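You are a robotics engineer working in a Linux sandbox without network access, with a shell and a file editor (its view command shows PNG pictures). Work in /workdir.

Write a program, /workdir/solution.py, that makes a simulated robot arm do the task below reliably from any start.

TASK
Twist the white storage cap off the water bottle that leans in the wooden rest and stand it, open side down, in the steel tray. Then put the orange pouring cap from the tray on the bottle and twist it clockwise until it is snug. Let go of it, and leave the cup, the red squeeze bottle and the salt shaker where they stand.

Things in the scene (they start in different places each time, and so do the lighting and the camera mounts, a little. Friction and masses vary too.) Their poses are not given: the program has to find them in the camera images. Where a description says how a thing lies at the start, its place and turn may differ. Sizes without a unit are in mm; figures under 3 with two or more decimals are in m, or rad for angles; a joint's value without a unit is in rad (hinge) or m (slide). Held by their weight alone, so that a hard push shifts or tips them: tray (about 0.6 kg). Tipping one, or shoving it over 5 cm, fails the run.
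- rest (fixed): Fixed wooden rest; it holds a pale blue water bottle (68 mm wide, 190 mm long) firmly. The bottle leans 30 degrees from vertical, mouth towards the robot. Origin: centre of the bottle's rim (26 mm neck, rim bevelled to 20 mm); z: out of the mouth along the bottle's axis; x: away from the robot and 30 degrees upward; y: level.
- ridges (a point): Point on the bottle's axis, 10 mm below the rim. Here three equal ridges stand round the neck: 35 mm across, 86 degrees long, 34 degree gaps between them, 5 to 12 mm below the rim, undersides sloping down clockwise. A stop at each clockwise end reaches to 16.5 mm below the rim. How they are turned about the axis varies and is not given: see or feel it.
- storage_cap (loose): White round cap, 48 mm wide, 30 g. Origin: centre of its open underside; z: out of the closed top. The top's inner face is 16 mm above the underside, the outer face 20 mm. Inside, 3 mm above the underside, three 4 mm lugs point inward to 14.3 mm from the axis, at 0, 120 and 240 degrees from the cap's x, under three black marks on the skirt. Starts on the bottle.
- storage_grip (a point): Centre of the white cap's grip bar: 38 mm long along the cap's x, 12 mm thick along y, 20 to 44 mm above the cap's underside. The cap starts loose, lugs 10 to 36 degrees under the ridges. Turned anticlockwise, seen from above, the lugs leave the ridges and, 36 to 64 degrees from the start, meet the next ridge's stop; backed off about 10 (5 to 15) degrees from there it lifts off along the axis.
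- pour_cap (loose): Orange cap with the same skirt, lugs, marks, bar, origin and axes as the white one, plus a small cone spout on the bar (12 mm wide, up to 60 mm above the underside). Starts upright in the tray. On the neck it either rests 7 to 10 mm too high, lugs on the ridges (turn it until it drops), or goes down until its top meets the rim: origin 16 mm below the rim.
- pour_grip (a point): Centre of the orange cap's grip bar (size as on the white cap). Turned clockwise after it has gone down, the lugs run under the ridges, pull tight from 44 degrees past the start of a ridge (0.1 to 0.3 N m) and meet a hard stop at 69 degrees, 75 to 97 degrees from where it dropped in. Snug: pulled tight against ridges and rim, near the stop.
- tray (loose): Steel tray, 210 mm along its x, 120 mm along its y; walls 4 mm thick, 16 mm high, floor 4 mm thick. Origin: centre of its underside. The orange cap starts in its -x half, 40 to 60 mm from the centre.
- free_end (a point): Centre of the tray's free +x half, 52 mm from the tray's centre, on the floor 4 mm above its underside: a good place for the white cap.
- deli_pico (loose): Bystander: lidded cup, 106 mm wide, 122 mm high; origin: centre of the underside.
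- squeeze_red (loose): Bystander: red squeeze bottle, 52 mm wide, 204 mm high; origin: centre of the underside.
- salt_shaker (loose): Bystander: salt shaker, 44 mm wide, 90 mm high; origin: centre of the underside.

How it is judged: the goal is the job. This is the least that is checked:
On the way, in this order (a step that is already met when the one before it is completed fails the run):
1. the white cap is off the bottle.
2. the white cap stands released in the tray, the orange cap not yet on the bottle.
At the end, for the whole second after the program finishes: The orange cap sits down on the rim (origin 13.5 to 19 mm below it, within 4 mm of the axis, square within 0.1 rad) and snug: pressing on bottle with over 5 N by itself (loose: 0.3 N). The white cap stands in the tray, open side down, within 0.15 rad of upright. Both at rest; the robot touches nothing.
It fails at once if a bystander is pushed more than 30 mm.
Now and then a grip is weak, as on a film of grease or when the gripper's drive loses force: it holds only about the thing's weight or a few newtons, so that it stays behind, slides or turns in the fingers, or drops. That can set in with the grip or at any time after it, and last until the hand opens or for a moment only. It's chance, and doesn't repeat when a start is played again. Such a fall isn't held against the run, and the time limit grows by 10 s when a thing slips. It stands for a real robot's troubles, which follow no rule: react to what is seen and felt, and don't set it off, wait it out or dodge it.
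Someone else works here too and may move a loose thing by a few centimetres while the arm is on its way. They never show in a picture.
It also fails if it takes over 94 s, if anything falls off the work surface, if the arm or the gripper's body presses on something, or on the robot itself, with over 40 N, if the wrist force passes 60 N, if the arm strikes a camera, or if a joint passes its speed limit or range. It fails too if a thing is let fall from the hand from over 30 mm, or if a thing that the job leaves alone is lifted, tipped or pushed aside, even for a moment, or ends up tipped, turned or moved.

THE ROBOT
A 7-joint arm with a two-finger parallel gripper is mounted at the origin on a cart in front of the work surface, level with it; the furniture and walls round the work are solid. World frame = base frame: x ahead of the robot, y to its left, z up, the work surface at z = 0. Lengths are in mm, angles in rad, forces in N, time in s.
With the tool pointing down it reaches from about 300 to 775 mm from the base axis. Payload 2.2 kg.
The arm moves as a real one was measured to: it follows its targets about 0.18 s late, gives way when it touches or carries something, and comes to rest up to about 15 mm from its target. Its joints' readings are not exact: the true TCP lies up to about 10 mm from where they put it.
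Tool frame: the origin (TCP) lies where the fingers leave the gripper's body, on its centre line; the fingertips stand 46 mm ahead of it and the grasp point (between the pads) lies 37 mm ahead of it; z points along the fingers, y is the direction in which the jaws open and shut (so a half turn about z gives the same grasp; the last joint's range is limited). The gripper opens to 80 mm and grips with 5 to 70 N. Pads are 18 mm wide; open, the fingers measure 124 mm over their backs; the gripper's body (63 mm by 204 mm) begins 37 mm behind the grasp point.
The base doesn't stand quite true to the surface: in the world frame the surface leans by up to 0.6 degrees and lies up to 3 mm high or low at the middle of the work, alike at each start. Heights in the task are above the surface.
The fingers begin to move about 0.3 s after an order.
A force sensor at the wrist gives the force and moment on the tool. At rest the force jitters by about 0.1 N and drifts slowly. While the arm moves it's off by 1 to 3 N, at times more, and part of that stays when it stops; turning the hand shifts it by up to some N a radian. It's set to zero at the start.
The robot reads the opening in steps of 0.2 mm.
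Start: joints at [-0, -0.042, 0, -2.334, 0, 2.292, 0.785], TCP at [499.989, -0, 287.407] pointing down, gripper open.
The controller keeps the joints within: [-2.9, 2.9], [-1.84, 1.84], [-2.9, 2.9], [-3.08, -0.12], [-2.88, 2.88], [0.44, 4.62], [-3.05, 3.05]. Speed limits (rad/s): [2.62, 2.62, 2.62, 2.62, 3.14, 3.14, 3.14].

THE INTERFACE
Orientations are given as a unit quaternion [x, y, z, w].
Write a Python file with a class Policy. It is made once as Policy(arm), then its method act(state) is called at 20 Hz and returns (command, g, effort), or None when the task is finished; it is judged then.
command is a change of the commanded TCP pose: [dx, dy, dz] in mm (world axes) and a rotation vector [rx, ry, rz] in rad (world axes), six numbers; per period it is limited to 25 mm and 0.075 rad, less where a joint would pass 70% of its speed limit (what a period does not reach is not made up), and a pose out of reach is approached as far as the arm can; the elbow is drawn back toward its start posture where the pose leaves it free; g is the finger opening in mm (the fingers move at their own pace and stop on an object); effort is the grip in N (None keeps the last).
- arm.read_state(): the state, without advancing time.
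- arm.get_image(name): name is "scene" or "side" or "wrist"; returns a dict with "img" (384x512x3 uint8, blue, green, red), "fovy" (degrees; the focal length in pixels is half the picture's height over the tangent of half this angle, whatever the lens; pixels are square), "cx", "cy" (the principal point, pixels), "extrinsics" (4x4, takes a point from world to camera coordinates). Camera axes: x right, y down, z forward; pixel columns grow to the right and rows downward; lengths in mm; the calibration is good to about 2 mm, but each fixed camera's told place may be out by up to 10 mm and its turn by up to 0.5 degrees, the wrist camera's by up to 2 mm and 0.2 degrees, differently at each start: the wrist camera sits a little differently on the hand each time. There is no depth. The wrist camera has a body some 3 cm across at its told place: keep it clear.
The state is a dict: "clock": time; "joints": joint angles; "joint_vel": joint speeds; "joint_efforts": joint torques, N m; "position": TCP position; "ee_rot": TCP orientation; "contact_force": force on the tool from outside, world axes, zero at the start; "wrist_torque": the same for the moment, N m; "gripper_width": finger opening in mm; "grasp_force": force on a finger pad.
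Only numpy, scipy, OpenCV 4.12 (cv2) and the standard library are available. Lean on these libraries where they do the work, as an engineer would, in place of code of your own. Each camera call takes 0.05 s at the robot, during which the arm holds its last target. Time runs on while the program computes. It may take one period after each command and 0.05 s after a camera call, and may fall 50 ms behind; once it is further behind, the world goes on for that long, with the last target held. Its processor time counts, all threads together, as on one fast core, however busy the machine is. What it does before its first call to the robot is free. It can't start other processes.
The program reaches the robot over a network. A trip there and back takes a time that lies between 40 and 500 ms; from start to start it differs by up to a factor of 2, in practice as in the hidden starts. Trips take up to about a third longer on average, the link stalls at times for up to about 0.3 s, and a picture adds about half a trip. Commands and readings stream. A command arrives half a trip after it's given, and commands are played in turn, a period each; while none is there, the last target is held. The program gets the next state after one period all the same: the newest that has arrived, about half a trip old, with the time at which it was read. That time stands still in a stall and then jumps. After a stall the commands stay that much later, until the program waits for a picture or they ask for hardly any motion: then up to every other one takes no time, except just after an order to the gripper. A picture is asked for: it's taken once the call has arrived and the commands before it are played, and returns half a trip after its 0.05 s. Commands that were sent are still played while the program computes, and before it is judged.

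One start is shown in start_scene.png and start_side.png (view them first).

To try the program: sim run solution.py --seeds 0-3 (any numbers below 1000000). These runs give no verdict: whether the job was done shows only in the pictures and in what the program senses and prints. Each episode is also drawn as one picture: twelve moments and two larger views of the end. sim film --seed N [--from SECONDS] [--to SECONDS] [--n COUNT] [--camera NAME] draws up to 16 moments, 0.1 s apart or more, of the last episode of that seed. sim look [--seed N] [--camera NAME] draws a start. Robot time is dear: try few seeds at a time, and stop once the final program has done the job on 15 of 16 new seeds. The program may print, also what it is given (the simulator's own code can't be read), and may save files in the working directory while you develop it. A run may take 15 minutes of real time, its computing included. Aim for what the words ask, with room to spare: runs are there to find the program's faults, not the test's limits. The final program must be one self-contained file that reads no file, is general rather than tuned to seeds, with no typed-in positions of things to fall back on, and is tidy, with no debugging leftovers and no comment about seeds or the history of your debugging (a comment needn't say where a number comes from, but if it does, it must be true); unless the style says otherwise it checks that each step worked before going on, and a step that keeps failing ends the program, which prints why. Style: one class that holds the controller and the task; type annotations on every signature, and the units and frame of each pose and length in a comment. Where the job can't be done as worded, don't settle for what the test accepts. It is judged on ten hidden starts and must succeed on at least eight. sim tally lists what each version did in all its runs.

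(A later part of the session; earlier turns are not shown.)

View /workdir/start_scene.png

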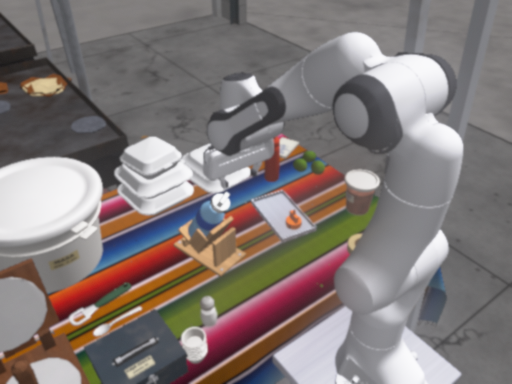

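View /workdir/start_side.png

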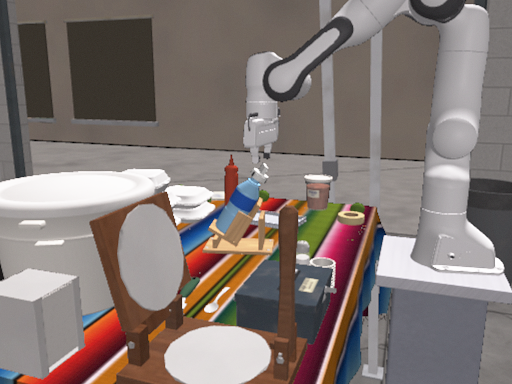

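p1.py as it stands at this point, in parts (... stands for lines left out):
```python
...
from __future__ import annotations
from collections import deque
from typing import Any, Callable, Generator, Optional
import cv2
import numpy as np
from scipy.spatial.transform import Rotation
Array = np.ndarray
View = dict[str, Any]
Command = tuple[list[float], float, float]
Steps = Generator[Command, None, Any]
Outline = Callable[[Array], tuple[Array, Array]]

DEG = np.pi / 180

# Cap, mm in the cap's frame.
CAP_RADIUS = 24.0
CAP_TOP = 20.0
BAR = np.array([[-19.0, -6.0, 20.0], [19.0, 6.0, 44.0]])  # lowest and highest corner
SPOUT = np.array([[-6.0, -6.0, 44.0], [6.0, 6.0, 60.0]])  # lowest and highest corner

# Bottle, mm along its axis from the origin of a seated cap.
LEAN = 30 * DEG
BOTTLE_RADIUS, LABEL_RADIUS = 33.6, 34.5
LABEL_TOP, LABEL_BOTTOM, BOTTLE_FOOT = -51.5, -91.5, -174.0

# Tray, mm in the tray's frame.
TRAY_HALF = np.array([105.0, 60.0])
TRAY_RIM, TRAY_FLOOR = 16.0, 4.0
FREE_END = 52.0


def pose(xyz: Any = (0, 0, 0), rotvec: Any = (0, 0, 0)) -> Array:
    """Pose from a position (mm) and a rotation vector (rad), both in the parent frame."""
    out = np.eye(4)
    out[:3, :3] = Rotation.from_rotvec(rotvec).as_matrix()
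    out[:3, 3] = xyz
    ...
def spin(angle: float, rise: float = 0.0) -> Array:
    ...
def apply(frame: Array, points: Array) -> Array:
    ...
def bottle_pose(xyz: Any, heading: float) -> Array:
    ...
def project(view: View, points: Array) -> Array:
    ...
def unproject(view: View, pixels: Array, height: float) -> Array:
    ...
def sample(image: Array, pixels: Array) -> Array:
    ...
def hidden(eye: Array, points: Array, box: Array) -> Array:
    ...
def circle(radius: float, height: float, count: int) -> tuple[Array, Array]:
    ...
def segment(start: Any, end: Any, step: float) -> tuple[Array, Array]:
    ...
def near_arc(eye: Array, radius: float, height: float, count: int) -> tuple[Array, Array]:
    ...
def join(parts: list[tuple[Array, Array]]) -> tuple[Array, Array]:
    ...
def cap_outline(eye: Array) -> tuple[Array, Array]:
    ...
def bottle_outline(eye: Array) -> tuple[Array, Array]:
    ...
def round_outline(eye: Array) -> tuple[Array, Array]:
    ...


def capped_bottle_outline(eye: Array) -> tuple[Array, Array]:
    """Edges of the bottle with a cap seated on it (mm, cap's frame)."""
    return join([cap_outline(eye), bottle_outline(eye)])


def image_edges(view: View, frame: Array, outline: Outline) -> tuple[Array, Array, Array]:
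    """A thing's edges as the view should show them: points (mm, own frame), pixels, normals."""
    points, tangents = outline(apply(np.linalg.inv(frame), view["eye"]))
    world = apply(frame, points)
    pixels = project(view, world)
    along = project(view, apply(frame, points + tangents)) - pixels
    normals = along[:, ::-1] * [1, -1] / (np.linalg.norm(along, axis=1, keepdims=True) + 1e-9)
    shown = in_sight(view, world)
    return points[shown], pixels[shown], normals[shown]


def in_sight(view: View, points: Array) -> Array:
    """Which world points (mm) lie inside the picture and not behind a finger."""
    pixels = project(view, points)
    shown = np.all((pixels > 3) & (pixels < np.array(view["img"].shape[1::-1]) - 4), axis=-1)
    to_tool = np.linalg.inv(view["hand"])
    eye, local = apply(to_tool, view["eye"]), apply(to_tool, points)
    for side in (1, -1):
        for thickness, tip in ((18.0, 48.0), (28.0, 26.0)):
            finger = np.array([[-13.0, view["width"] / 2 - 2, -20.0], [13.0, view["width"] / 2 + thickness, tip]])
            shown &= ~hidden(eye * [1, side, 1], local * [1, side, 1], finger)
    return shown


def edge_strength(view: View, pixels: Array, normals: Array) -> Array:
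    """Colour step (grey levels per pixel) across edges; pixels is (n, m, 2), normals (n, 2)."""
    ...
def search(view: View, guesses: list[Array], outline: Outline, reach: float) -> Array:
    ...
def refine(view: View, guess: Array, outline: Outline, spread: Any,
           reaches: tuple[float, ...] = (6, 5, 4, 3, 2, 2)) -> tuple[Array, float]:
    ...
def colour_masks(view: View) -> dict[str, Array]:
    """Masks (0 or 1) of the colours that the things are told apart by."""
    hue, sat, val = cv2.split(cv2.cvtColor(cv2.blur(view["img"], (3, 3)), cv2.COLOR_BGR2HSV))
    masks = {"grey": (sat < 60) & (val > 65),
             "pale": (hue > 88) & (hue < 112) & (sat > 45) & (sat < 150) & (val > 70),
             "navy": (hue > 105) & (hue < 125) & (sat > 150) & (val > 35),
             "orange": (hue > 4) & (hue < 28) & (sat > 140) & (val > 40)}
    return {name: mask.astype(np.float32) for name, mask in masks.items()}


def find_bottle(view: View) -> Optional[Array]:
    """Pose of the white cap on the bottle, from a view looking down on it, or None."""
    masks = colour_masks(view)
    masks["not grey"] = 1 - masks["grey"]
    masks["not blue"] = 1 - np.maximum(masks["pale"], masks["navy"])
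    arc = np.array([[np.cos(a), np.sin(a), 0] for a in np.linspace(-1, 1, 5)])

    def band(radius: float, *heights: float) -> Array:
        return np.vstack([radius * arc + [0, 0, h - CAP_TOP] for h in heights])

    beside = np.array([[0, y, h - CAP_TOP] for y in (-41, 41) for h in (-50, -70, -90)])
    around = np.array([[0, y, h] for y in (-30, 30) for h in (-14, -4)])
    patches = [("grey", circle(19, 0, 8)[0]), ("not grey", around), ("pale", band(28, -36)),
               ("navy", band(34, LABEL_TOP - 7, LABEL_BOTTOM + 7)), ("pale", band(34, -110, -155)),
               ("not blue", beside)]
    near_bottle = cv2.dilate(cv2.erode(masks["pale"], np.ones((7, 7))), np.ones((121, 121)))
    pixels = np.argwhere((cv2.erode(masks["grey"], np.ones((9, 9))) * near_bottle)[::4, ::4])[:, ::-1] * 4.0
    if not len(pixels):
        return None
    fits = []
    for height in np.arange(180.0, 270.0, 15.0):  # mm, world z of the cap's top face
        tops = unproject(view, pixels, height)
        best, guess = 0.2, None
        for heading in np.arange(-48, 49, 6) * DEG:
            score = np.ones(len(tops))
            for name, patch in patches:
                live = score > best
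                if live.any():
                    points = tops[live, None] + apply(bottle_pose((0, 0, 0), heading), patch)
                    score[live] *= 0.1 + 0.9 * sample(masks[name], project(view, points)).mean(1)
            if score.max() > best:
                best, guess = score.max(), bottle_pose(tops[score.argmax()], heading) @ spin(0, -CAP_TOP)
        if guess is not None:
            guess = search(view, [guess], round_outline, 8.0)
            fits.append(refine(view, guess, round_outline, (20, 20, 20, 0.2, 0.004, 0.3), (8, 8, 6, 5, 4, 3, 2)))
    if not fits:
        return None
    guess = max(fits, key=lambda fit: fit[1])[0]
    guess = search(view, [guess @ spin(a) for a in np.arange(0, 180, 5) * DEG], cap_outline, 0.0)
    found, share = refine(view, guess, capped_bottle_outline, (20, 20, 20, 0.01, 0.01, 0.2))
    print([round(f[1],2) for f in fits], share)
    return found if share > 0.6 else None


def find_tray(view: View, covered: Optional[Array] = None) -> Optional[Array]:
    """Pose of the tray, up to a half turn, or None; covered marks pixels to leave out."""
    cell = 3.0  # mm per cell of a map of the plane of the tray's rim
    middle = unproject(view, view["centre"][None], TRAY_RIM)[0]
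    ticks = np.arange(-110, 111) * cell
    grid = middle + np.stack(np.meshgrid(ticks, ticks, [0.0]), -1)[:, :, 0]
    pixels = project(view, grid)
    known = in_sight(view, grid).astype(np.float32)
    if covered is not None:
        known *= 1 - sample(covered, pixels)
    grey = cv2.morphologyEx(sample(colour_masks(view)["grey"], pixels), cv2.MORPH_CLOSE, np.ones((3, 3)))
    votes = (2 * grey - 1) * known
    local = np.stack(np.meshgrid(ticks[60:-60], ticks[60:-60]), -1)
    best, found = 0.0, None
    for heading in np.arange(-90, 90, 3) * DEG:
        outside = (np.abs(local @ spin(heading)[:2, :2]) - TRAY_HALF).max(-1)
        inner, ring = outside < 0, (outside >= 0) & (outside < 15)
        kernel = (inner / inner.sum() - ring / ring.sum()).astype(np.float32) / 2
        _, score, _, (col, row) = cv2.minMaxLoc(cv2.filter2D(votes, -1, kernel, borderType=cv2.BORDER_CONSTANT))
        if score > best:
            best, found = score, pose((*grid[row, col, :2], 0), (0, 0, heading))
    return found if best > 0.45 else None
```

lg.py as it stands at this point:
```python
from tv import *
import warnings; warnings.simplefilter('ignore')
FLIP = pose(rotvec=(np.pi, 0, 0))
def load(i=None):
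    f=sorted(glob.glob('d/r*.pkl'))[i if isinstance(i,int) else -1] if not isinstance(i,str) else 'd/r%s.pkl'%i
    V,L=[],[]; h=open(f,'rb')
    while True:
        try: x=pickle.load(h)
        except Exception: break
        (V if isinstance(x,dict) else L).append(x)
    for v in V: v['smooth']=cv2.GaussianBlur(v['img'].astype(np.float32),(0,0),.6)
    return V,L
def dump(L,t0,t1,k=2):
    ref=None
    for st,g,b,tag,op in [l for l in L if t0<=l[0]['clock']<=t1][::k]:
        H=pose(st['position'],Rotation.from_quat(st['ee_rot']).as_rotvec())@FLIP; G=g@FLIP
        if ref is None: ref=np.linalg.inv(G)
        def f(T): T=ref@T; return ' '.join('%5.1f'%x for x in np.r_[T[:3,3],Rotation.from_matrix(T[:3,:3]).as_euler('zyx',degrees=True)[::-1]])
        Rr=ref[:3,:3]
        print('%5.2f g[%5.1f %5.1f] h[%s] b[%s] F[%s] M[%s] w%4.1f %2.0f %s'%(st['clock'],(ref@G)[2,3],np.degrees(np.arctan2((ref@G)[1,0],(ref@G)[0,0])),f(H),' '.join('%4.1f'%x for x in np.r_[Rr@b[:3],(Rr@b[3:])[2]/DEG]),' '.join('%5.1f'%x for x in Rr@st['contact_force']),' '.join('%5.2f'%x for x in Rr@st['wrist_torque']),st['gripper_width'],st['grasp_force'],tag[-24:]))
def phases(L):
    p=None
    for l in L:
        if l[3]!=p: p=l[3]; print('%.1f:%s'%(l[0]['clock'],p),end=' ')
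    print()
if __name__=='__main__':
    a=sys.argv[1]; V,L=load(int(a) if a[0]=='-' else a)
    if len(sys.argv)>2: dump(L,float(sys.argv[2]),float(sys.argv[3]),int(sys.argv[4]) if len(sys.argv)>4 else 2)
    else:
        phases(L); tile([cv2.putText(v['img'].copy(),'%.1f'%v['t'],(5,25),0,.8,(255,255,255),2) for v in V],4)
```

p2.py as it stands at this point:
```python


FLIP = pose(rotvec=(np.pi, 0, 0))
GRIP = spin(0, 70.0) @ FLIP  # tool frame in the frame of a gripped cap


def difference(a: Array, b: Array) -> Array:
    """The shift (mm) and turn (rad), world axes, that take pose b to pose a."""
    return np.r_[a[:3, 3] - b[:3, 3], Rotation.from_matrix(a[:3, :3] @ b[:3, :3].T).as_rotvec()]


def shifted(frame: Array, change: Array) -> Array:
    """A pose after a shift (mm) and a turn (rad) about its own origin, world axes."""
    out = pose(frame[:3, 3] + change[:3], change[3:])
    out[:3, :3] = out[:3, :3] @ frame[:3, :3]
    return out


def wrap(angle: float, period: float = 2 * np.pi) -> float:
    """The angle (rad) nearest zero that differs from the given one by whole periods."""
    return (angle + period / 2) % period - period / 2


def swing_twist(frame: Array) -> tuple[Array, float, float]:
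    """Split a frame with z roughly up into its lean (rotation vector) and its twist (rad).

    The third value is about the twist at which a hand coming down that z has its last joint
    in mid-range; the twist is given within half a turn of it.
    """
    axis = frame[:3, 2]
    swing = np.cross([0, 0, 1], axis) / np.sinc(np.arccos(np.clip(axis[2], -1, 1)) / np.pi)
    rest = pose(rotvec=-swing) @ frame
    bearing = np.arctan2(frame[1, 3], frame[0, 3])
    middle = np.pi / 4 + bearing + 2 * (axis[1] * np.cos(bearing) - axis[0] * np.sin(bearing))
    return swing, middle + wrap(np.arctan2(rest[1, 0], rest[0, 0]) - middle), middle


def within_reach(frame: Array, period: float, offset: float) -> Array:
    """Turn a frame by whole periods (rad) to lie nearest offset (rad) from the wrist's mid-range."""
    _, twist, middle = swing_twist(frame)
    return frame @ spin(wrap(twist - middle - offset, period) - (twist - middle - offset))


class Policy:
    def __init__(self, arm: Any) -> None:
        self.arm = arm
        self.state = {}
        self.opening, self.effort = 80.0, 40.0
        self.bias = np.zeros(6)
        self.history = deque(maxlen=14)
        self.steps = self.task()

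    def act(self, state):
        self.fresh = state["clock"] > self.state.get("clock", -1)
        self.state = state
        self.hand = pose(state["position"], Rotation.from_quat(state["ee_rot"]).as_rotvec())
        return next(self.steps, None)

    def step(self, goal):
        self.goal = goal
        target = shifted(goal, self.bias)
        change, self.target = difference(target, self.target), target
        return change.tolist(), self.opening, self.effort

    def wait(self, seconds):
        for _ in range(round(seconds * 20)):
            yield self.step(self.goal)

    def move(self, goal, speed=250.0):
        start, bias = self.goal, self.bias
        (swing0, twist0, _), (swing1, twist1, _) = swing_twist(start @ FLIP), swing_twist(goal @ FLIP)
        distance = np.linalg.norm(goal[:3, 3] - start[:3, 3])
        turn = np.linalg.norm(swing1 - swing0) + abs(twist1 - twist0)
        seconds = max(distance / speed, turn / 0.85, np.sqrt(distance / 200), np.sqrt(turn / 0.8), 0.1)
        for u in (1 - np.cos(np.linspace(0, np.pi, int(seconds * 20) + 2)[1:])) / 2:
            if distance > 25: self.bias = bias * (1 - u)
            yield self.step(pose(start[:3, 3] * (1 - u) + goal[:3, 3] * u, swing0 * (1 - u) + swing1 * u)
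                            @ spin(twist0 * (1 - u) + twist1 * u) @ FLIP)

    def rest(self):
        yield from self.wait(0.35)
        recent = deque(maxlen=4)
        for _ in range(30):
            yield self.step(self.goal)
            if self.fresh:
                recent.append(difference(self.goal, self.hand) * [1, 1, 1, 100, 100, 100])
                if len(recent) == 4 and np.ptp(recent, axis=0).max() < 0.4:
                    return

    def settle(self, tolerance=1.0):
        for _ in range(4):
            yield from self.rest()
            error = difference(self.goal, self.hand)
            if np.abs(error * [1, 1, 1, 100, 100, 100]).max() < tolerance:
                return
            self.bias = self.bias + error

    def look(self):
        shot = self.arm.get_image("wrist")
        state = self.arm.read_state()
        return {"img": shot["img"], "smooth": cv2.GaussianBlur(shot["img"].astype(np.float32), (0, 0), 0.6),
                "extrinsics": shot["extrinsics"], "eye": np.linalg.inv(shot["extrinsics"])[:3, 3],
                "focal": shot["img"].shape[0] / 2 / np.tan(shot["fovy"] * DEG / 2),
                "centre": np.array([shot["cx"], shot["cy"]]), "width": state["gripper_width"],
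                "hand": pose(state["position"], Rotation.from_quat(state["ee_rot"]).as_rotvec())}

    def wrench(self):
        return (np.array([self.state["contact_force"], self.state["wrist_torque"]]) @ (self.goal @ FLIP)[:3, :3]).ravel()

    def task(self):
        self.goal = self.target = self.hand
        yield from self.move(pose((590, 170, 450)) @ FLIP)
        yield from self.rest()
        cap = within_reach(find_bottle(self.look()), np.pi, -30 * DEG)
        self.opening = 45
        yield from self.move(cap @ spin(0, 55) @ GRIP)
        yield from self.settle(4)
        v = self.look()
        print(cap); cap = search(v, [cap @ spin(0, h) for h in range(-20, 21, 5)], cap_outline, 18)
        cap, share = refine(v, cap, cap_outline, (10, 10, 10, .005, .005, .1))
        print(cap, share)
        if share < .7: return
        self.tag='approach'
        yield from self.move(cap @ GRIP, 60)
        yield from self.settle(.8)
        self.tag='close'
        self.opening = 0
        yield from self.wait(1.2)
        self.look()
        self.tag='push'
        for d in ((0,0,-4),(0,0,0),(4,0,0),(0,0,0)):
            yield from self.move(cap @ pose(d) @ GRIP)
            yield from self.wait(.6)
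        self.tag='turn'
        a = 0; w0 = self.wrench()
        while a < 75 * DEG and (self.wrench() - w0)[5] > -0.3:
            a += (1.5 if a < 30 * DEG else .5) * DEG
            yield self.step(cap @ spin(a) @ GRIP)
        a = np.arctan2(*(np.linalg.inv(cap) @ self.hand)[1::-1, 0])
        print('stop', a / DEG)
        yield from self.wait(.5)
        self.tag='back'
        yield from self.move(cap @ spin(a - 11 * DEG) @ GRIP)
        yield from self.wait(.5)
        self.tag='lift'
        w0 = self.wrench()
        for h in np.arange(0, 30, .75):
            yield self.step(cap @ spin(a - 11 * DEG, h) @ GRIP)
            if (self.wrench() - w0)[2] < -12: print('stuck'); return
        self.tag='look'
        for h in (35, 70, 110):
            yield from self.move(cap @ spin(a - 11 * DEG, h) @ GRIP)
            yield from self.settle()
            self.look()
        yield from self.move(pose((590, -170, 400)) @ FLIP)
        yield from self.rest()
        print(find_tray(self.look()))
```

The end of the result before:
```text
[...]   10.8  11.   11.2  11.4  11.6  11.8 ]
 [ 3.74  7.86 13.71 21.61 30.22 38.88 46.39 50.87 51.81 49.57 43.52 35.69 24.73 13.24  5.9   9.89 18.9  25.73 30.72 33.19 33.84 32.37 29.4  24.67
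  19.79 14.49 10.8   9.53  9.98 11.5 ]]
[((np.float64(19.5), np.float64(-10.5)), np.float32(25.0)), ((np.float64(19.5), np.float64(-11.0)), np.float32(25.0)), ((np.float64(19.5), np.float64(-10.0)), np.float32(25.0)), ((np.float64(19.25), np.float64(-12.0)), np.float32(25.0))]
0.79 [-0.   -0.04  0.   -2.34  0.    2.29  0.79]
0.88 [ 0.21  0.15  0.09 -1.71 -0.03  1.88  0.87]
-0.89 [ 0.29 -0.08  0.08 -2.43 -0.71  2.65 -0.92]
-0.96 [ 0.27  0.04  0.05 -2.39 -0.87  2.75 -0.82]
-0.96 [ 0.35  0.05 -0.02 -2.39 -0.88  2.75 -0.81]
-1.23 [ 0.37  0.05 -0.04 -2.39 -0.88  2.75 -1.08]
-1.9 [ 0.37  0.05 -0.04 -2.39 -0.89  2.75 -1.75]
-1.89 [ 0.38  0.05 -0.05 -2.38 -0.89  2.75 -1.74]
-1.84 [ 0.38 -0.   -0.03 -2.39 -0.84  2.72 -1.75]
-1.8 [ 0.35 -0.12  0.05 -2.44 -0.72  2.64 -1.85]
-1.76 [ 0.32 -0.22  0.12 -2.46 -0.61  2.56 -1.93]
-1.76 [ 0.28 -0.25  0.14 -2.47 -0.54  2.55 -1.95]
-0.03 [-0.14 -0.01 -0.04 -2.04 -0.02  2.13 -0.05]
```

```bash
cd /workdir; python3 - <<'E'
s=open('p1.py').read()
s=s.replace('''SPOUT = np.array([[-6.0, -6.0, 44.0], [6.0, 6.0, 60.0]])  # lowest and highest corner
''','''SKIRT = np.array([[-25.5, -25.5, 0.0], [25.5, 25.5, 20.0]])  # corners of a box round the skirt
GRIP_HEIGHT = 33.0  # where the pads take the bar
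''')
s=s.replace('''-51.5, -91.5, -174.0
''','''-51.5, -91.5, -174.0
RIM, RIM_RADIUS, MOUTH_RADIUS = 16.0, 10.0, 7.5
COLLAR, COLLAR_RADIUS = -10.5, 19.5
''')
s=s.replace('''FREE_END = 52.0
''','''FREE_END = 46.0  # x at which the white cap is stood

# Hand, mm along the tool's z.
PADS = 37.0

# Arm: per joint the link length (mm), offset (mm) and twist (rad), modified Denavit-Hartenberg.
LINKS = ((0, 333, 0), (0, 0, -90 * DEG), (0, 316, 90 * DEG), (82.5, 0, 90 * DEG),
         (-82.5, 384, -90 * DEG), (0, 0, 90 * DEG), (88, 0, 90 * DEG))
FLANGE = 107.0  # mm along the last joint's axis
JOINT_STIFFNESS = np.array([43.0, 32, 54, 27, 38, 27, 11])  # N m/rad
FLANGE_STIFFNESS = np.array([780.0, 780, 780, 12.5, 12.5, 12.5])  # N/m and N m/rad
JOINT_FRICTION = np.array([0.45, 1.5, 0.35, 0.6, 0.6, 0.35, 0.4])  # N m, the part that is fed forward

# TCP positions (mm, world) from which the hand, pointing down, looks over the work surface.
RIGHT_VIEWS = ((580, -170, 420), (580, 0, 500), (500, -260, 480))
LEFT_VIEWS = ((570, 200, 450), (520, 260, 480), (620, 100, 480), (570, -50, 480))
''')
s=s.replace('''def image_edges(''','''def neck_outline(eye: Array) -> tuple[Array, Array]:
    """Edges of the bare neck, and the label's top, in the frame of a seated cap (mm)."""
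    collar, tangents = circle(COLLAR_RADIUS, COLLAR, 60)
    near = collar[:, :2] @ eye[:2] > 0
    return join([circle(MOUTH_RADIUS, RIM, 30), circle(RIM_RADIUS, RIM, 30), (collar[near], tangents[near])])


def image_edges(''').replace("Edges of the bare neck, and the label's top, in","Edges of the bare neck's mouth, rim and collar, in")
s=s.replace('''local * [1, side, 1], finger)
''','''local * [1, side, 1], finger)
    if "held" in view:
        to_cap = np.linalg.inv(view["held"])
        for box in (SKIRT, BAR):
            shown &= ~hidden(apply(to_cap, view["eye"]), apply(to_cap, points), box)
''').replace("not behind a finger.","not behind a finger or a held cap.")
s=s.replace("    print([round(f[1],2) for f in fits], share)\n","").replace("(val > 65)","(val > 55)")
s=s[:s.index("def find_tray")]+'''def find_tray(view: View, near: Optional[Array] = None) -> Optional[Array]:
    """Pose of the tray, or None: up to a half turn, or else close to the pose near."""
    cell = 3.0  # mm per cell of a map of the plane of the tray's rim
    if near is None:
        middle, cells = unproject(view, view["centre"][None], TRAY_RIM)[0], 110
        headings = np.arange(-90, 90, 4) * DEG
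    else:
        middle, cells = np.r_[near[:2, 3], TRAY_RIM], 70
        headings = np.arctan2(near[1, 0], near[0, 0]) + np.arange(-21, 22, 3) * DEG
    ticks = np.arange(-cells, cells + 1) * cell
    offsets = np.stack(np.meshgrid(ticks, ticks, [0.0]), -1)[:, :, 0]
    known = in_sight(view, middle + offsets).astype(np.float32)
    grey = sample(colour_masks(view)["grey"], project(view, middle + offsets))
    votes = (2 * cv2.morphologyEx(grey, cv2.MORPH_CLOSE, np.ones((3, 3))) - 1) * known
    penalty = 0.0 if near is None else 2e-4 * np.linalg.norm(offsets, axis=-1).astype(np.float32)
    local = offsets[cells - 48:cells + 49, cells - 48:cells + 49, :2]
    fits = []
    for heading in headings:
        outside = (np.abs(local @ spin(heading)[:2, :2]) - TRAY_HALF).max(-1)
        inner, ring = outside < 0, (outside >= 0) & (outside < 15)
        kernel = (inner / inner.sum() - ring / ring.sum()).astype(np.float32) / 2
        scores = cv2.filter2D(votes, -1, kernel, borderType=cv2.BORDER_CONSTANT) - penalty
        _, score, _, place = cv2.minMaxLoc(scores)
        fits.append((score, heading, place[::-1], kernel))
    score, heading, place, kernel = max(fits, key=lambda fit: fit[0])
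    seen = cv2.filter2D(known, -1, np.abs(kernel), borderType=cv2.BORDER_CONSTANT)[place]
    if seen < (0.8 if near is None else 0.15) or score < 0.45 * seen:
        return None
    return pose((*(middle + offsets[place])[:2], 0), (0, 0, heading))


def find_cap(view: View, guess: Array, reach: float, turn: float, lean: float = 0.005) -> Optional[Array]:
    """Pose of a cap within reach (mm) and turn (rad) of the guess, or None.

    lean (rad) says how far the guess's axis may be out.
    """
    turns = np.arange(-round(turn / (6 * DEG)), round(turn / (6 * DEG)) + 1) * 6 * DEG
    guess = search(view, [guess @ spin(a) for a in turns], cap_outline, reach)
    ray = (guess[:3, 3] - view["eye"]) / np.linalg.norm(guess[:3, 3] - view["eye"])
    guess = search(view, [pose(d * ray) @ guess for d in range(-15, 16, 5)], cap_outline, 3.0)
    found, share = refine(view, guess, cap_outline, (10, 10, 10, lean, lean, 0.1))
    return found if share > 0.65 else None


def find_orange(view: View, tray: Array) -> Optional[Array]:
    """Pose of the orange cap standing in the tray, or None."""
    pixels = np.argwhere(cv2.erode(colour_masks(view)["orange"], np.ones((3, 3))))[:, ::-1].astype(float)
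    points = unproject(view, pixels, TRAY_FLOOR + CAP_TOP)
    inside = np.all(np.abs(apply(np.linalg.inv(tray), points)[:, :2]) < TRAY_HALF - 10, axis=1)
    if inside.sum() < 100:
        return None
    return find_cap(view, pose((*np.median(points[inside, :2], axis=0), TRAY_FLOOR)), 14.0, 90 * DEG)


def find_held(view: View, expected: Array) -> Optional[Array]:
    """Pose of the cap between the fingers, which may have slid or turned in them, or None."""
    spread = (5, 2, 5, 0.005, 0.1, 0.01)
    found, share = refine(view, search(view, [expected], cap_outline, 3.0), cap_outline, spread)
    if share < 0.75:
        pivot = spin(0, GRIP_HEIGHT)
        guesses = [expected @ pivot @ pose((0, 0, -slide), (0, tilt, 0)) @ np.linalg.inv(pivot)
                   for slide in range(-3, 19, 3) for tilt in np.arange(-42, 43, 6) * DEG]
        found, share = refine(view, search(view, guesses, cap_outline, 6.0), cap_outline, spread)
    return found if share > 0.6 else None


def lug_angle(view: View, cap: Array) -> float:
    """Angle (rad, cap's frame) of a lug: a black mark lies over one end of the bar only."""
    angles = np.array([0, -22, 22]) * DEG
    points = np.array([[[24.6 * np.cos(a), 24.6 * np.sin(a), h] for h in (7, 9, 11, 13)] for a in angles])
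    front, *sides = np.median(sample(view["smooth"], project(view, apply(cap, points))).max(-1), axis=1)
    return 0.0 if front < 0.6 * min(sides) else 60 * DEG
'''
open('p1.py','w').write(s)
s=open('p2.py').read()
s=s[:s.index("class Policy")].replace('''FLIP = pose(rotvec=(np.pi, 0, 0))
GRIP = spin(0, 70.0) @ FLIP  # tool frame in the frame of a gripped cap
''','''FLIP = pose(rotvec=(np.pi, 0, 0))  # between the tool's frame and one with z back along the fingers
GRIP = spin(0, GRIP_HEIGHT + PADS) @ FLIP  # pose of the tool in the frame of a well-gripped cap
''')
s+='''def hand_pose(state: dict[str, Any]) -> Array:
    """Pose of the tool as the robot reads it."""
    return pose(state["position"], Rotation.from_quat(state["ee_rot"]).as_rotvec())


def turn_between(a: Array, b: Array) -> float:
    """The turn (rad) about a's z that takes a's x to b's x."""
    return float(np.arctan2(a[:3, 1] @ b[:3, 0], a[:3, 0] @ b[:3, 0]))


def lean_between(a: Array, b: Array) -> float:
    """The angle (rad) between two frames' z axes."""
    return float(np.arccos(np.clip(a[:3, 2] @ b[:3, 2], -1, 1)))


def friction_lead(joints: Array, tcp: Array, error: Array) -> Array:
    """How far the target must lead the TCP for the joints to slide so as to shrink an error.

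    tcp is in mm, world; the error and the lead are a shift (mm) and a turn (rad), world axes.
    """
    frames = [np.eye(4)]
    for (length, offset, twist), angle in zip(LINKS, joints):
        frames.append(frames[-1] @ pose((length, 0, 0), (twist, 0, 0)) @ spin(angle, offset))
    axes, origins = np.array(frames[1:])[:, :3, 2], np.array(frames[1:])[:, :3, 3]
    at_tcp, at_flange = (np.vstack([np.cross(axes, point - origins).T / 1000, axes.T])
                         for point in (tcp, origins[-1] + FLANGE * axes[-1]))
    millimetres = np.array([1000, 1000, 1000, 1, 1, 1])
    wanted = np.linalg.pinv(at_tcp) @ (error / millimetres)
    stiffness = at_flange.T @ np.diag(FLANGE_STIFFNESS) @ at_flange + np.diag(JOINT_STIFFNESS)
    return millimetres * (at_tcp @ np.linalg.solve(stiffness, JOINT_FRICTION * np.tanh(wanted / 0.0015)))


class Policy:
    """The controller and the task. Each step of the task is a generator of commands."""

    def __init__(self, arm: Any) -> None:
        self.arm = arm
        self.state: dict[str, Any] = {}
        self.fresh = True  # whether the state is newer than the one before
        self.hand = np.eye(4)  # pose of the tool as read
        self.goal = np.eye(4)  # pose the tool should have
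        self.target = np.eye(4)  # pose the arm has been commanded to
        self.trim = np.zeros(6)  # steady offset of the target: mm and rad, world axes
        self.lead = np.zeros(6)  # offset of the target against joint friction: mm and rad, world axes
        self.opening = 45.0  # mm
        self.grip = GRIP  # pose of the tool in the held cap's frame
        self.lug = 0.0  # rad, angle of a lug in the held cap's frame
        self.tray = np.eye(4)  # pose of the tray
        self.neck = np.eye(4)  # pose of a seated cap, with any turn
        self.gap: Optional[Array] = None  # pose of a seated cap whose x points at a gap between the ridges
        self.steps = self.task()

    def act(self, state: dict[str, Any]) -> Optional[Command]:
        """The next command, or None once the job is done or has been given up."""
        self.fresh = state["clock"] > self.state.get("clock", -1.0)
        self.state, self.hand = state, hand_pose(state)
        try:
            return next(self.steps, None)
        except RuntimeError as error:
            self.say(f"giving up: {error}")
            return None

    def say(self, text: str) -> None:
        """Print a line with the time."""
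        print(f"{self.state['clock']:5.1f} s  {text}")

    # Motion

    def step(self, goal: Array, free: Any = 1.0) -> Command:
        """One period's command toward a tool pose.

        free marks the tool's axes (three shifts, three turns) along which nothing holds the
        hand; only along those is joint friction made up for.
        """
        self.goal, axes = goal, goal[:3, :3]
        error = ((difference(goal, self.hand).reshape(2, 3) @ axes).ravel() * free).reshape(2, 3) @ axes.T
        self.lead += 0.5 * (friction_lead(self.state["joints"], self.hand[:3, 3], error.ravel()) - self.lead)
        wanted = difference(shifted(goal, self.bias), self.target)
        change = wanted / max(1.0, np.linalg.norm(wanted[:3]) / 24, np.linalg.norm(wanted[3:]) / 0.072)
        self.target = shifted(self.target, change)
        return change.tolist(), self.opening, 60.0

    @property
    def bias(self) -> Array:
        """Offset of the target from the goal: mm and rad, world axes."""
        return self.trim + self.lead

    def wait(self, seconds: float, free: Any = 1.0) -> Steps:
        """Hold the goal."""
        for _ in range(round(seconds * 20)):
            yield self.step(self.goal, free)

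    def move(self, goal: Array, speed: float = 330.0, arched: bool = False,
             guard: float = np.inf, free: Any = 1.0) -> Steps:
        """Move the tool to a pose at up to speed (mm/s); False if a force over guard (N) stopped it.

        An arched path runs level at its higher end and upright at its lower end.
        """
        start, force = self.goal, self.state["contact_force"]
        (swing0, twist0, _), (swing1, twist1, _) = swing_twist(start @ FLIP), swing_twist(goal @ FLIP)
        a, b = start[:3, 3], goal[:3, 3]
        low, high = sorted((a, b), key=lambda point: point[2])
        corner = np.r_[low[:2], high[2]] if arched else (a + b) / 2
        length = np.linalg.norm(corner - a) + np.linalg.norm(b - corner)
        turn = np.hypot(np.linalg.norm(swing1 - swing0), twist1 - twist0)
        cruise = max(1, round(20 * max(length / speed, turn / 1.2)))
        pace = np.convolve(np.ones(cruise), np.hanning(min(cruise, 10) + 4)[1:-1])
        for u in np.cumsum(pace) / pace.sum():
            if np.linalg.norm(self.state["contact_force"] - force) > guard:
                self.goal = self.hand
                return False
            position = (1 - u) ** 2 * a + 2 * u * (1 - u) * corner + u ** 2 * b
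            yield self.step(pose(position, swing0 + u * (swing1 - swing0))
                            @ spin(twist0 + u * (twist1 - twist0)) @ FLIP, free)
        return True

    def rest(self, free: Any = 1.0) -> Steps:
        """Hold the goal until the hand stands still."""
        yield from self.wait(0.25, free)
        recent: deque[Array] = deque(maxlen=4)
        for _ in range(30):
            yield self.step(self.goal, free)
            if self.fresh:
                recent.append(difference(self.goal, self.hand) * [1, 1, 1, 100, 100, 100])
                if len(recent) == 4 and np.ptp(recent, axis=0).max() < 0.5:
                    return

    def settle(self, tolerance: float) -> Steps:
        """Trim the target until the hand rests within tolerance (mm, or 0.01 rad) of the goal."""
        for _ in range(4):
            yield from self.rest()
            error = difference(self.goal, self.hand)
            limits = np.array([12, 12, 12, 0.04, 0.04, 0.04])
            self.trim = np.clip(self.trim + error, -limits, limits)
            if np.abs(error * [1, 1, 1, 100, 100, 100]).max() < tolerance:
                return

    def fingers(self, opening: float) -> Steps:
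        """Order an opening (mm) and wait until the fingers have stopped."""
        self.opening = opening
        yield from self.wait(0.55, 0.0)
        recent: deque[float] = deque(maxlen=3)
        for _ in range(40):
            yield self.step(self.goal, 0.0)
            if self.fresh:
                recent.append(self.state["gripper_width"])
                arrived = recent[-1] < 20 if opening < 12 else recent[-1] > opening - 5
                if arrived and len(recent) == 3 and np.ptp(recent) < 0.5:
                    return

    # Sensing

    def look(self) -> View:
        """A wrist picture; the hand should be at rest."""
        shot = self.arm.get_image("wrist")
        state = self.arm.read_state()
        return {"img": shot["img"], "smooth": cv2.GaussianBlur(shot["img"].astype(np.float32), (0, 0), 0.6),
                "focal": shot["img"].shape[0] / 2 / np.tan(shot["fovy"] * DEG / 2),
                "centre": np.array([shot["cx"], shot["cy"]]),
                "extrinsics": shot["extrinsics"], "eye": np.linalg.inv(shot["extrinsics"])[:3, 3],
                "hand": hand_pose(state), "width": state["gripper_width"]}

    def look_past_cap(self) -> Optional[View]:
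        """A picture with the held cap located in it and the grip updated, or None if it is gone."""
        if not self.holding():
            return None
        view = self.look()
        cap = find_held(view, view["hand"] @ np.linalg.inv(self.grip))
        if cap is None:
            return None
        view["held"], self.grip = cap, np.linalg.inv(cap) @ view["hand"]
        return view

    def holding(self) -> bool:
        """Whether the fingers are shut flat on a bar."""
        return 10.0 < self.state["gripper_width"] < 13.5

    def held(self) -> Array:
        """Pose of the held cap."""
        return self.hand @ np.linalg.inv(self.grip)

    def along(self, name: str, frame: Array) -> float:
        """The sensed force (N) or moment (N m) along a frame's z."""
        return float(self.state[name] @ frame[:3, 2])

    def survey(self, places: tuple[tuple[int, int, int], ...], find: Callable[[View], Any], name: str) -> Steps:
        """Look down from one TCP position (mm, world) after another until find gives something."""
        for place in places:
            yield from self.move(pose(place) @ FLIP, arched=self.goal[2, 3] < 250)
            yield from self.rest()
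            found = find(self.look())
            if found is not None:
                return found
        raise RuntimeError(f"{name} not found")

    def tray_and_orange(self, view: View) -> Optional[Array]:
        """Update the tray, its +x end being the one away from the orange cap; returns that cap's pose."""
        tray = find_tray(view)
        cap = None if tray is None else find_orange(view, tray)
        if cap is not None:
            self.tray = tray @ spin(np.pi if apply(np.linalg.inv(tray), cap[:3, 3])[0] > 0 else 0.0)
        return cap

    # Handling a cap

    def grasp(self, cap: Array, offset: float) -> Steps:
        """Take a cap by its bar, offset (rad) from the wrist's mid-range; returns its pose or None."""
        self.opening = 45.0
        for _ in range(3):
            cap = within_reach(cap, np.pi, offset)
            yield from self.move(cap @ spin(0, 50) @ GRIP, arched=self.goal[2, 3] > cap[2, 3] + 200)
            yield from self.settle(6.0)
            view = self.look()
            seen = find_cap(view, cap, 16.0, 12 * DEG)
            if seen is None:
                seen = find_cap(view, cap, 45.0, 90 * DEG)
            if seen is None:
                return None
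            change, cap = np.linalg.inv(cap) @ seen, seen
            if np.hypot(*change[:2, 3]) > 16 or abs(turn_between(np.eye(4), change)) > 20 * DEG:
                continue
            yield from self.move(cap @ spin(0, 32) @ GRIP, 120.0)
            if not (yield from self.move(cap @ GRIP, 70.0, guard=9.0)):
                continue
            yield from self.settle(1.2)
            seen = find_cap(self.look(), cap, 4.0, 0.0)
            if seen is None:
                continue
            cap = seen
            yield from self.fingers(0.0)
            self.grip = np.linalg.inv(cap) @ self.hand
            view = self.look_past_cap()
            if view is not None:
                self.lug = lug_angle(view, view["held"])
                return cap
            yield from self.fingers(45.0)
        return None

    def let_go(self, rise: float) -> Steps:
        """Open the hand and draw it back along the fingers by rise (mm)."""
        self.goal = self.hand
        yield from self.fingers(45.0)
        yield from self.move(self.goal @ spin(0, -rise), 150.0)

    def twist(self, cap: Array, quick: float, limit: float, torque: float, press: float = 0.0) -> Steps:
        """Turn the held cap about its axis until it resists with torque (N m).

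        It turns fast up to the angle quick and no further than limit (rad, anticlockwise
        positive), aiming press (mm) below its pose. Returns the angle at which it met the stop,
        or None if it met none or forced the fingers open.
        """
        sign, angle, idle = np.sign(limit), 0.0, self.along("wrist_torque", cap)
        while angle < abs(limit) and self.holding():
            resisting = sign * (idle - self.along("wrist_torque", cap))
            if resisting > torque:
                return turn_between(cap, self.held()) - sign * resisting / WRIST_STIFFNESS
            if self.fresh:
                angle += (2.0 if angle < quick else 0.6) * DEG
            yield self.step(cap @ spin(sign * angle, -press) @ self.grip, TURNING)
        return None

    def unscrew(self, cap: Array) -> Steps:
        """Turn the held cap to the stop, back off and lift it from the neck; False if that fails."""
        cap = self.held()
        stop = yield from self.twist(cap, 30 * DEG if self.gap is None else 0.0, 80 * DEG, 0.3)
        if stop is not None:
            cap = cap @ spin(stop - 10 * DEG)
            self.gap = cap @ spin(self.lug)
        elif self.holding():
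            cap = self.held()
        else:
            return False
        yield from self.move(cap @ self.grip, free=TURNING)
        yield from self.rest(TURNING)
        self.say(f"stop {stop and stop / DEG} lug {self.lug / DEG}")
        if not (yield from self.move(cap @ spin(0, 24) @ self.grip, 30.0, guard=14.0)):
            yield from self.move(cap @ self.grip, 30.0)
            return False
        yield from self.move(cap @ spin(0, 55) @ self.grip, 120.0, guard=14.0)
        return self.holding()

    def stand_in_tray(self, along: float) -> Steps:
        """Stand the held cap at x = along (mm, tray's frame) and let go; returns its pose or None."""
        for _ in range(3):
            spot = within_reach(self.tray @ pose((along, 0, TRAY_FLOOR)), np.pi, 0.0)
            yield from self.move(spot @ spin(0, 45) @ self.grip, arched=True)
            yield from self.settle(6.0)
            view = self.look_past_cap()
            if view is None:
                return None
            tray = find_tray(view, self.tray)
            if tray is None:
                yield from self.move(spot @ spin(0, 230) @ self.grip)
                yield from self.rest()
                view = self.look_past_cap()
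                tray = None if view is None else find_tray(view, self.tray)
                self.tray = self.tray if tray is None else tray
                continue
            shift, self.tray = np.linalg.norm(apply(tray, np.array([along, 0, TRAY_FLOOR])) - spot[:3, 3]), tray
            self.say(f"tray shift {shift:.1f}")
            if shift < 15:
                break
        else:
            raise RuntimeError("the tray can't be made out from above it")
        spot[:2, 3] = apply(self.tray, np.array([along, 0, 0]))[:2]
        yield from self.move(spot @ spin(0, 16) @ self.grip, 100.0)
        yield from self.wait(0.2)
        if (yield from self.move(spot @ spin(0, -25) @ self.grip, 16.0, guard=3.5)) or not self.holding():
            return None
        yield from self.rest(0.0)
        cap = self.held()
        yield from self.let_go(55.0)
        yield from self.rest()
        return find_cap(self.look(), cap, 8.0, 12 * DEG, 0.1)

    def seat(self) -> Steps:
        """Lower the held cap over the neck until its top meets the rim; returns its pose or None."""
        seat = within_reach(self.gap @ spin(-self.lug), 120 * DEG, 25 * DEG)
        yield from self.move(seat @ spin(0, 112) @ self.grip, arched=True)
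        for height, reach in ((112.0, 10.0), (30.0, 4.0)):
            yield from self.move(seat @ spin(0, height) @ self.grip, 130.0)
            yield from self.settle(6.0 if height > 50 else 1.2)
            view = self.look_past_cap()
            if view is None or lean_between(self.grip, GRIP) > 10 * DEG:
                return None
            found, share = refine(view, search(view, [seat], neck_outline, reach), neck_outline,
                                  (10, 10, 0.3, 0.002, 0.002, 0.001))
            self.say(f"neck {(np.linalg.inv(seat) @ found)[:3, 3].round(1)} {share:.2f} grip {(self.grip @ np.linalg.inv(GRIP))[:3,3].round(1)} {lean_between(self.grip, GRIP) / DEG:.1f}")
            if share > 0.6:
                seat = found
        yield from self.move(seat @ spin(0, 26) @ self.grip, 20.0)
        yield from self.move(seat @ spin(0, -5) @ self.grip, 18.0, guard=12.0)
        for angle in np.array([0, 14, -14, 35, -35]) * DEG:
            yield from self.move(seat @ spin(angle, -6) @ self.grip, 18.0, free=PRESSING)
            yield from self.rest(PRESSING)
            self.say(f"height {(np.linalg.inv(seat) @ self.held())[:3, 3].round(1)} force {self.along('contact_force', seat):.1f}")
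            if (np.linalg.inv(seat) @ self.held())[2, 3] < 3.0:
                if self.look_past_cap() is None:
                    return None
                if (np.linalg.inv(seat) @ self.held())[2, 3] < 3.0:
                    return self.held()
        return None

    # The task

    def task(self) -> Steps:
        """The whole job."""
        self.goal = self.target = self.hand
        orange = yield from self.survey(RIGHT_VIEWS, self.tray_and_orange, "the tray with the orange cap")
        white = yield from self.survey(LEFT_VIEWS, find_bottle, "the capped bottle")
        self.say(f"orange {orange[:3, 3].round()} white {white[:3, 3].round()}")
        white = yield from self.grasp(white, -40 * DEG)
        self.neck = white
        assert (yield from self.unscrew(white))
        white = yield from self.stand_in_tray(FREE_END)
        self.say(f"placed {white[:3, 3].round()} lean {lean_between(white, np.eye(4)):.3f}")
        orange = yield from self.grasp(orange, 20 * DEG)
        self.say(f"orange lug {self.lug / DEG}")
        cap = yield from self.seat()
        stop = yield from self.twist(cap, 66 * DEG, -115 * DEG, 0.6, 3.0)
        self.say(f"stop {stop and stop / DEG}")
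        yield from self.wait(0.3, 0.0)
        held = self.held()
        yield from self.let_go(55.0)
        yield from self.rest()
        seen = find_cap(self.look(), held, 6.0, 12 * DEG, 0.05)
        self.say(f"final {turn_between(cap, seen) / DEG:.1f} {(np.linalg.inv(cap) @ seen)[:3, 3].round(1)} {lean_between(cap, seen):.3f}")
'''
s=s.replace("\n\ndef difference",'''TURNING = np.array([0, 0, 0, 0, 0, 1])  # tool axes along which a cap on the neck can move
PRESSING = np.array([0, 0, 1, 0, 0, 1])
WRIST_STIFFNESS = 12.6  # N m/rad, of a gripped bar about the tool's z


def difference''',1).replace("gripped cap\n\nTURNING","gripped cap\nTURNING")
open('p2.py','w').write(s)
E
cat p1.py p2.py devtail.py > dev.py; sim run dev.py --seeds 0; python3 lg.py -1
```

View /workdir/pics/a.png

```text
seed 0: ran (50.87 s, 0.57 s of it while the program computed)
  peaks (forces smoothed over 0.04 s; joint_speed as a share of its limit): {'wrist_N': 7.9, 'joint_speed': 0.57}
  printed:
    log 215564_92
      4.8 s  orange [ 489. -201.    7.] white [547. 167. 204.]
     15.4 s  stop 63.18014759635678 lug 0.0
     20.5 s  tray shift 6.4
     26.4 s  placed [ 577. -217.    8.] lean 0.017
     32.3 s  orange lug 0.0
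     36.5 s  neck [-5.1 -4.8  1.6] 1.00 grip [-0.2  1.2  0. ] 1.3
     38.6 s  neck [-0.  0. -0.] 0.00 grip [-0.7  1.4 -0.6] 1.0
     42.2 s  height [ 0.   1.5 -0.2] force 4.0
     46.7 s  stop -86.73632588051663
     49.4 s  final -85.7 [ 0.5  1.7 -1.5] 0.015
seed 0 drawn, picture: /workdir/pics/film_7_0.png
1 run
0.0:survey/move 1.2:survey/rest/wait 1.5:survey/rest 1.9:survey/move 4.1:survey/rest/wait 4.4:survey/rest 4.8:grasp/move 6.4:grasp/settle/rest/wait 6.7:grasp/settle/rest 6.9:grasp/move 8.4:grasp/settle/rest/wait 8.7:grasp/settle/rest 9.0:grasp/fingers/wait 9.8:grasp/fingers 10.1:unscrew/twist 14.4:unscrew/move 14.9:unscrew/rest/wait 15.2:unscrew/rest 15.4:unscrew/move 17.3:stand_in_tray/move 19.7:stand_in_tray/settle/rest/wait 19.9:stand_in_tray/settle/rest 20.5:stand_in_tray/move 21.4:stand_in_tray/wait 21.6:stand_in_tray/move 23.2:stand_in_tray/rest/wait 23.5:stand_in_tray/rest 23.7:stand_in_tray/let_go/fingers/wait 24.1:stand_in_tray/let_go/fingers 24.8:stand_in_tray/let_go/move 25.5:stand_in_tray/rest/wait 25.8:stand_in_tray/rest 26.4:grasp/move 27.4:grasp/settle/rest/wait 27.6:grasp/settle/rest 28.1:grasp/move 29.8:grasp/settle/rest/wait 30.1:grasp/settle/rest 30.5:grasp/settle/rest/wait 30.7:grasp/settle/rest 31.2:grasp/fingers/wait 31.8:grasp/fingers 32.3:seat/move 35.7:seat/settle/rest/wait 36.0:seat/settle/rest 36.5:seat/move 37.9:seat/settle/rest/wait 38.2:seat/settle/rest 38.6:seat/move 41.8:seat/rest/wait 42.0:seat/rest 42.2:twist 46.7:wait 47.0:let_go/fingers/wait 47.6:let_go/fingers 48.0:let_go/move 48.8:rest/wait 49.0:rest 49.4:
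```

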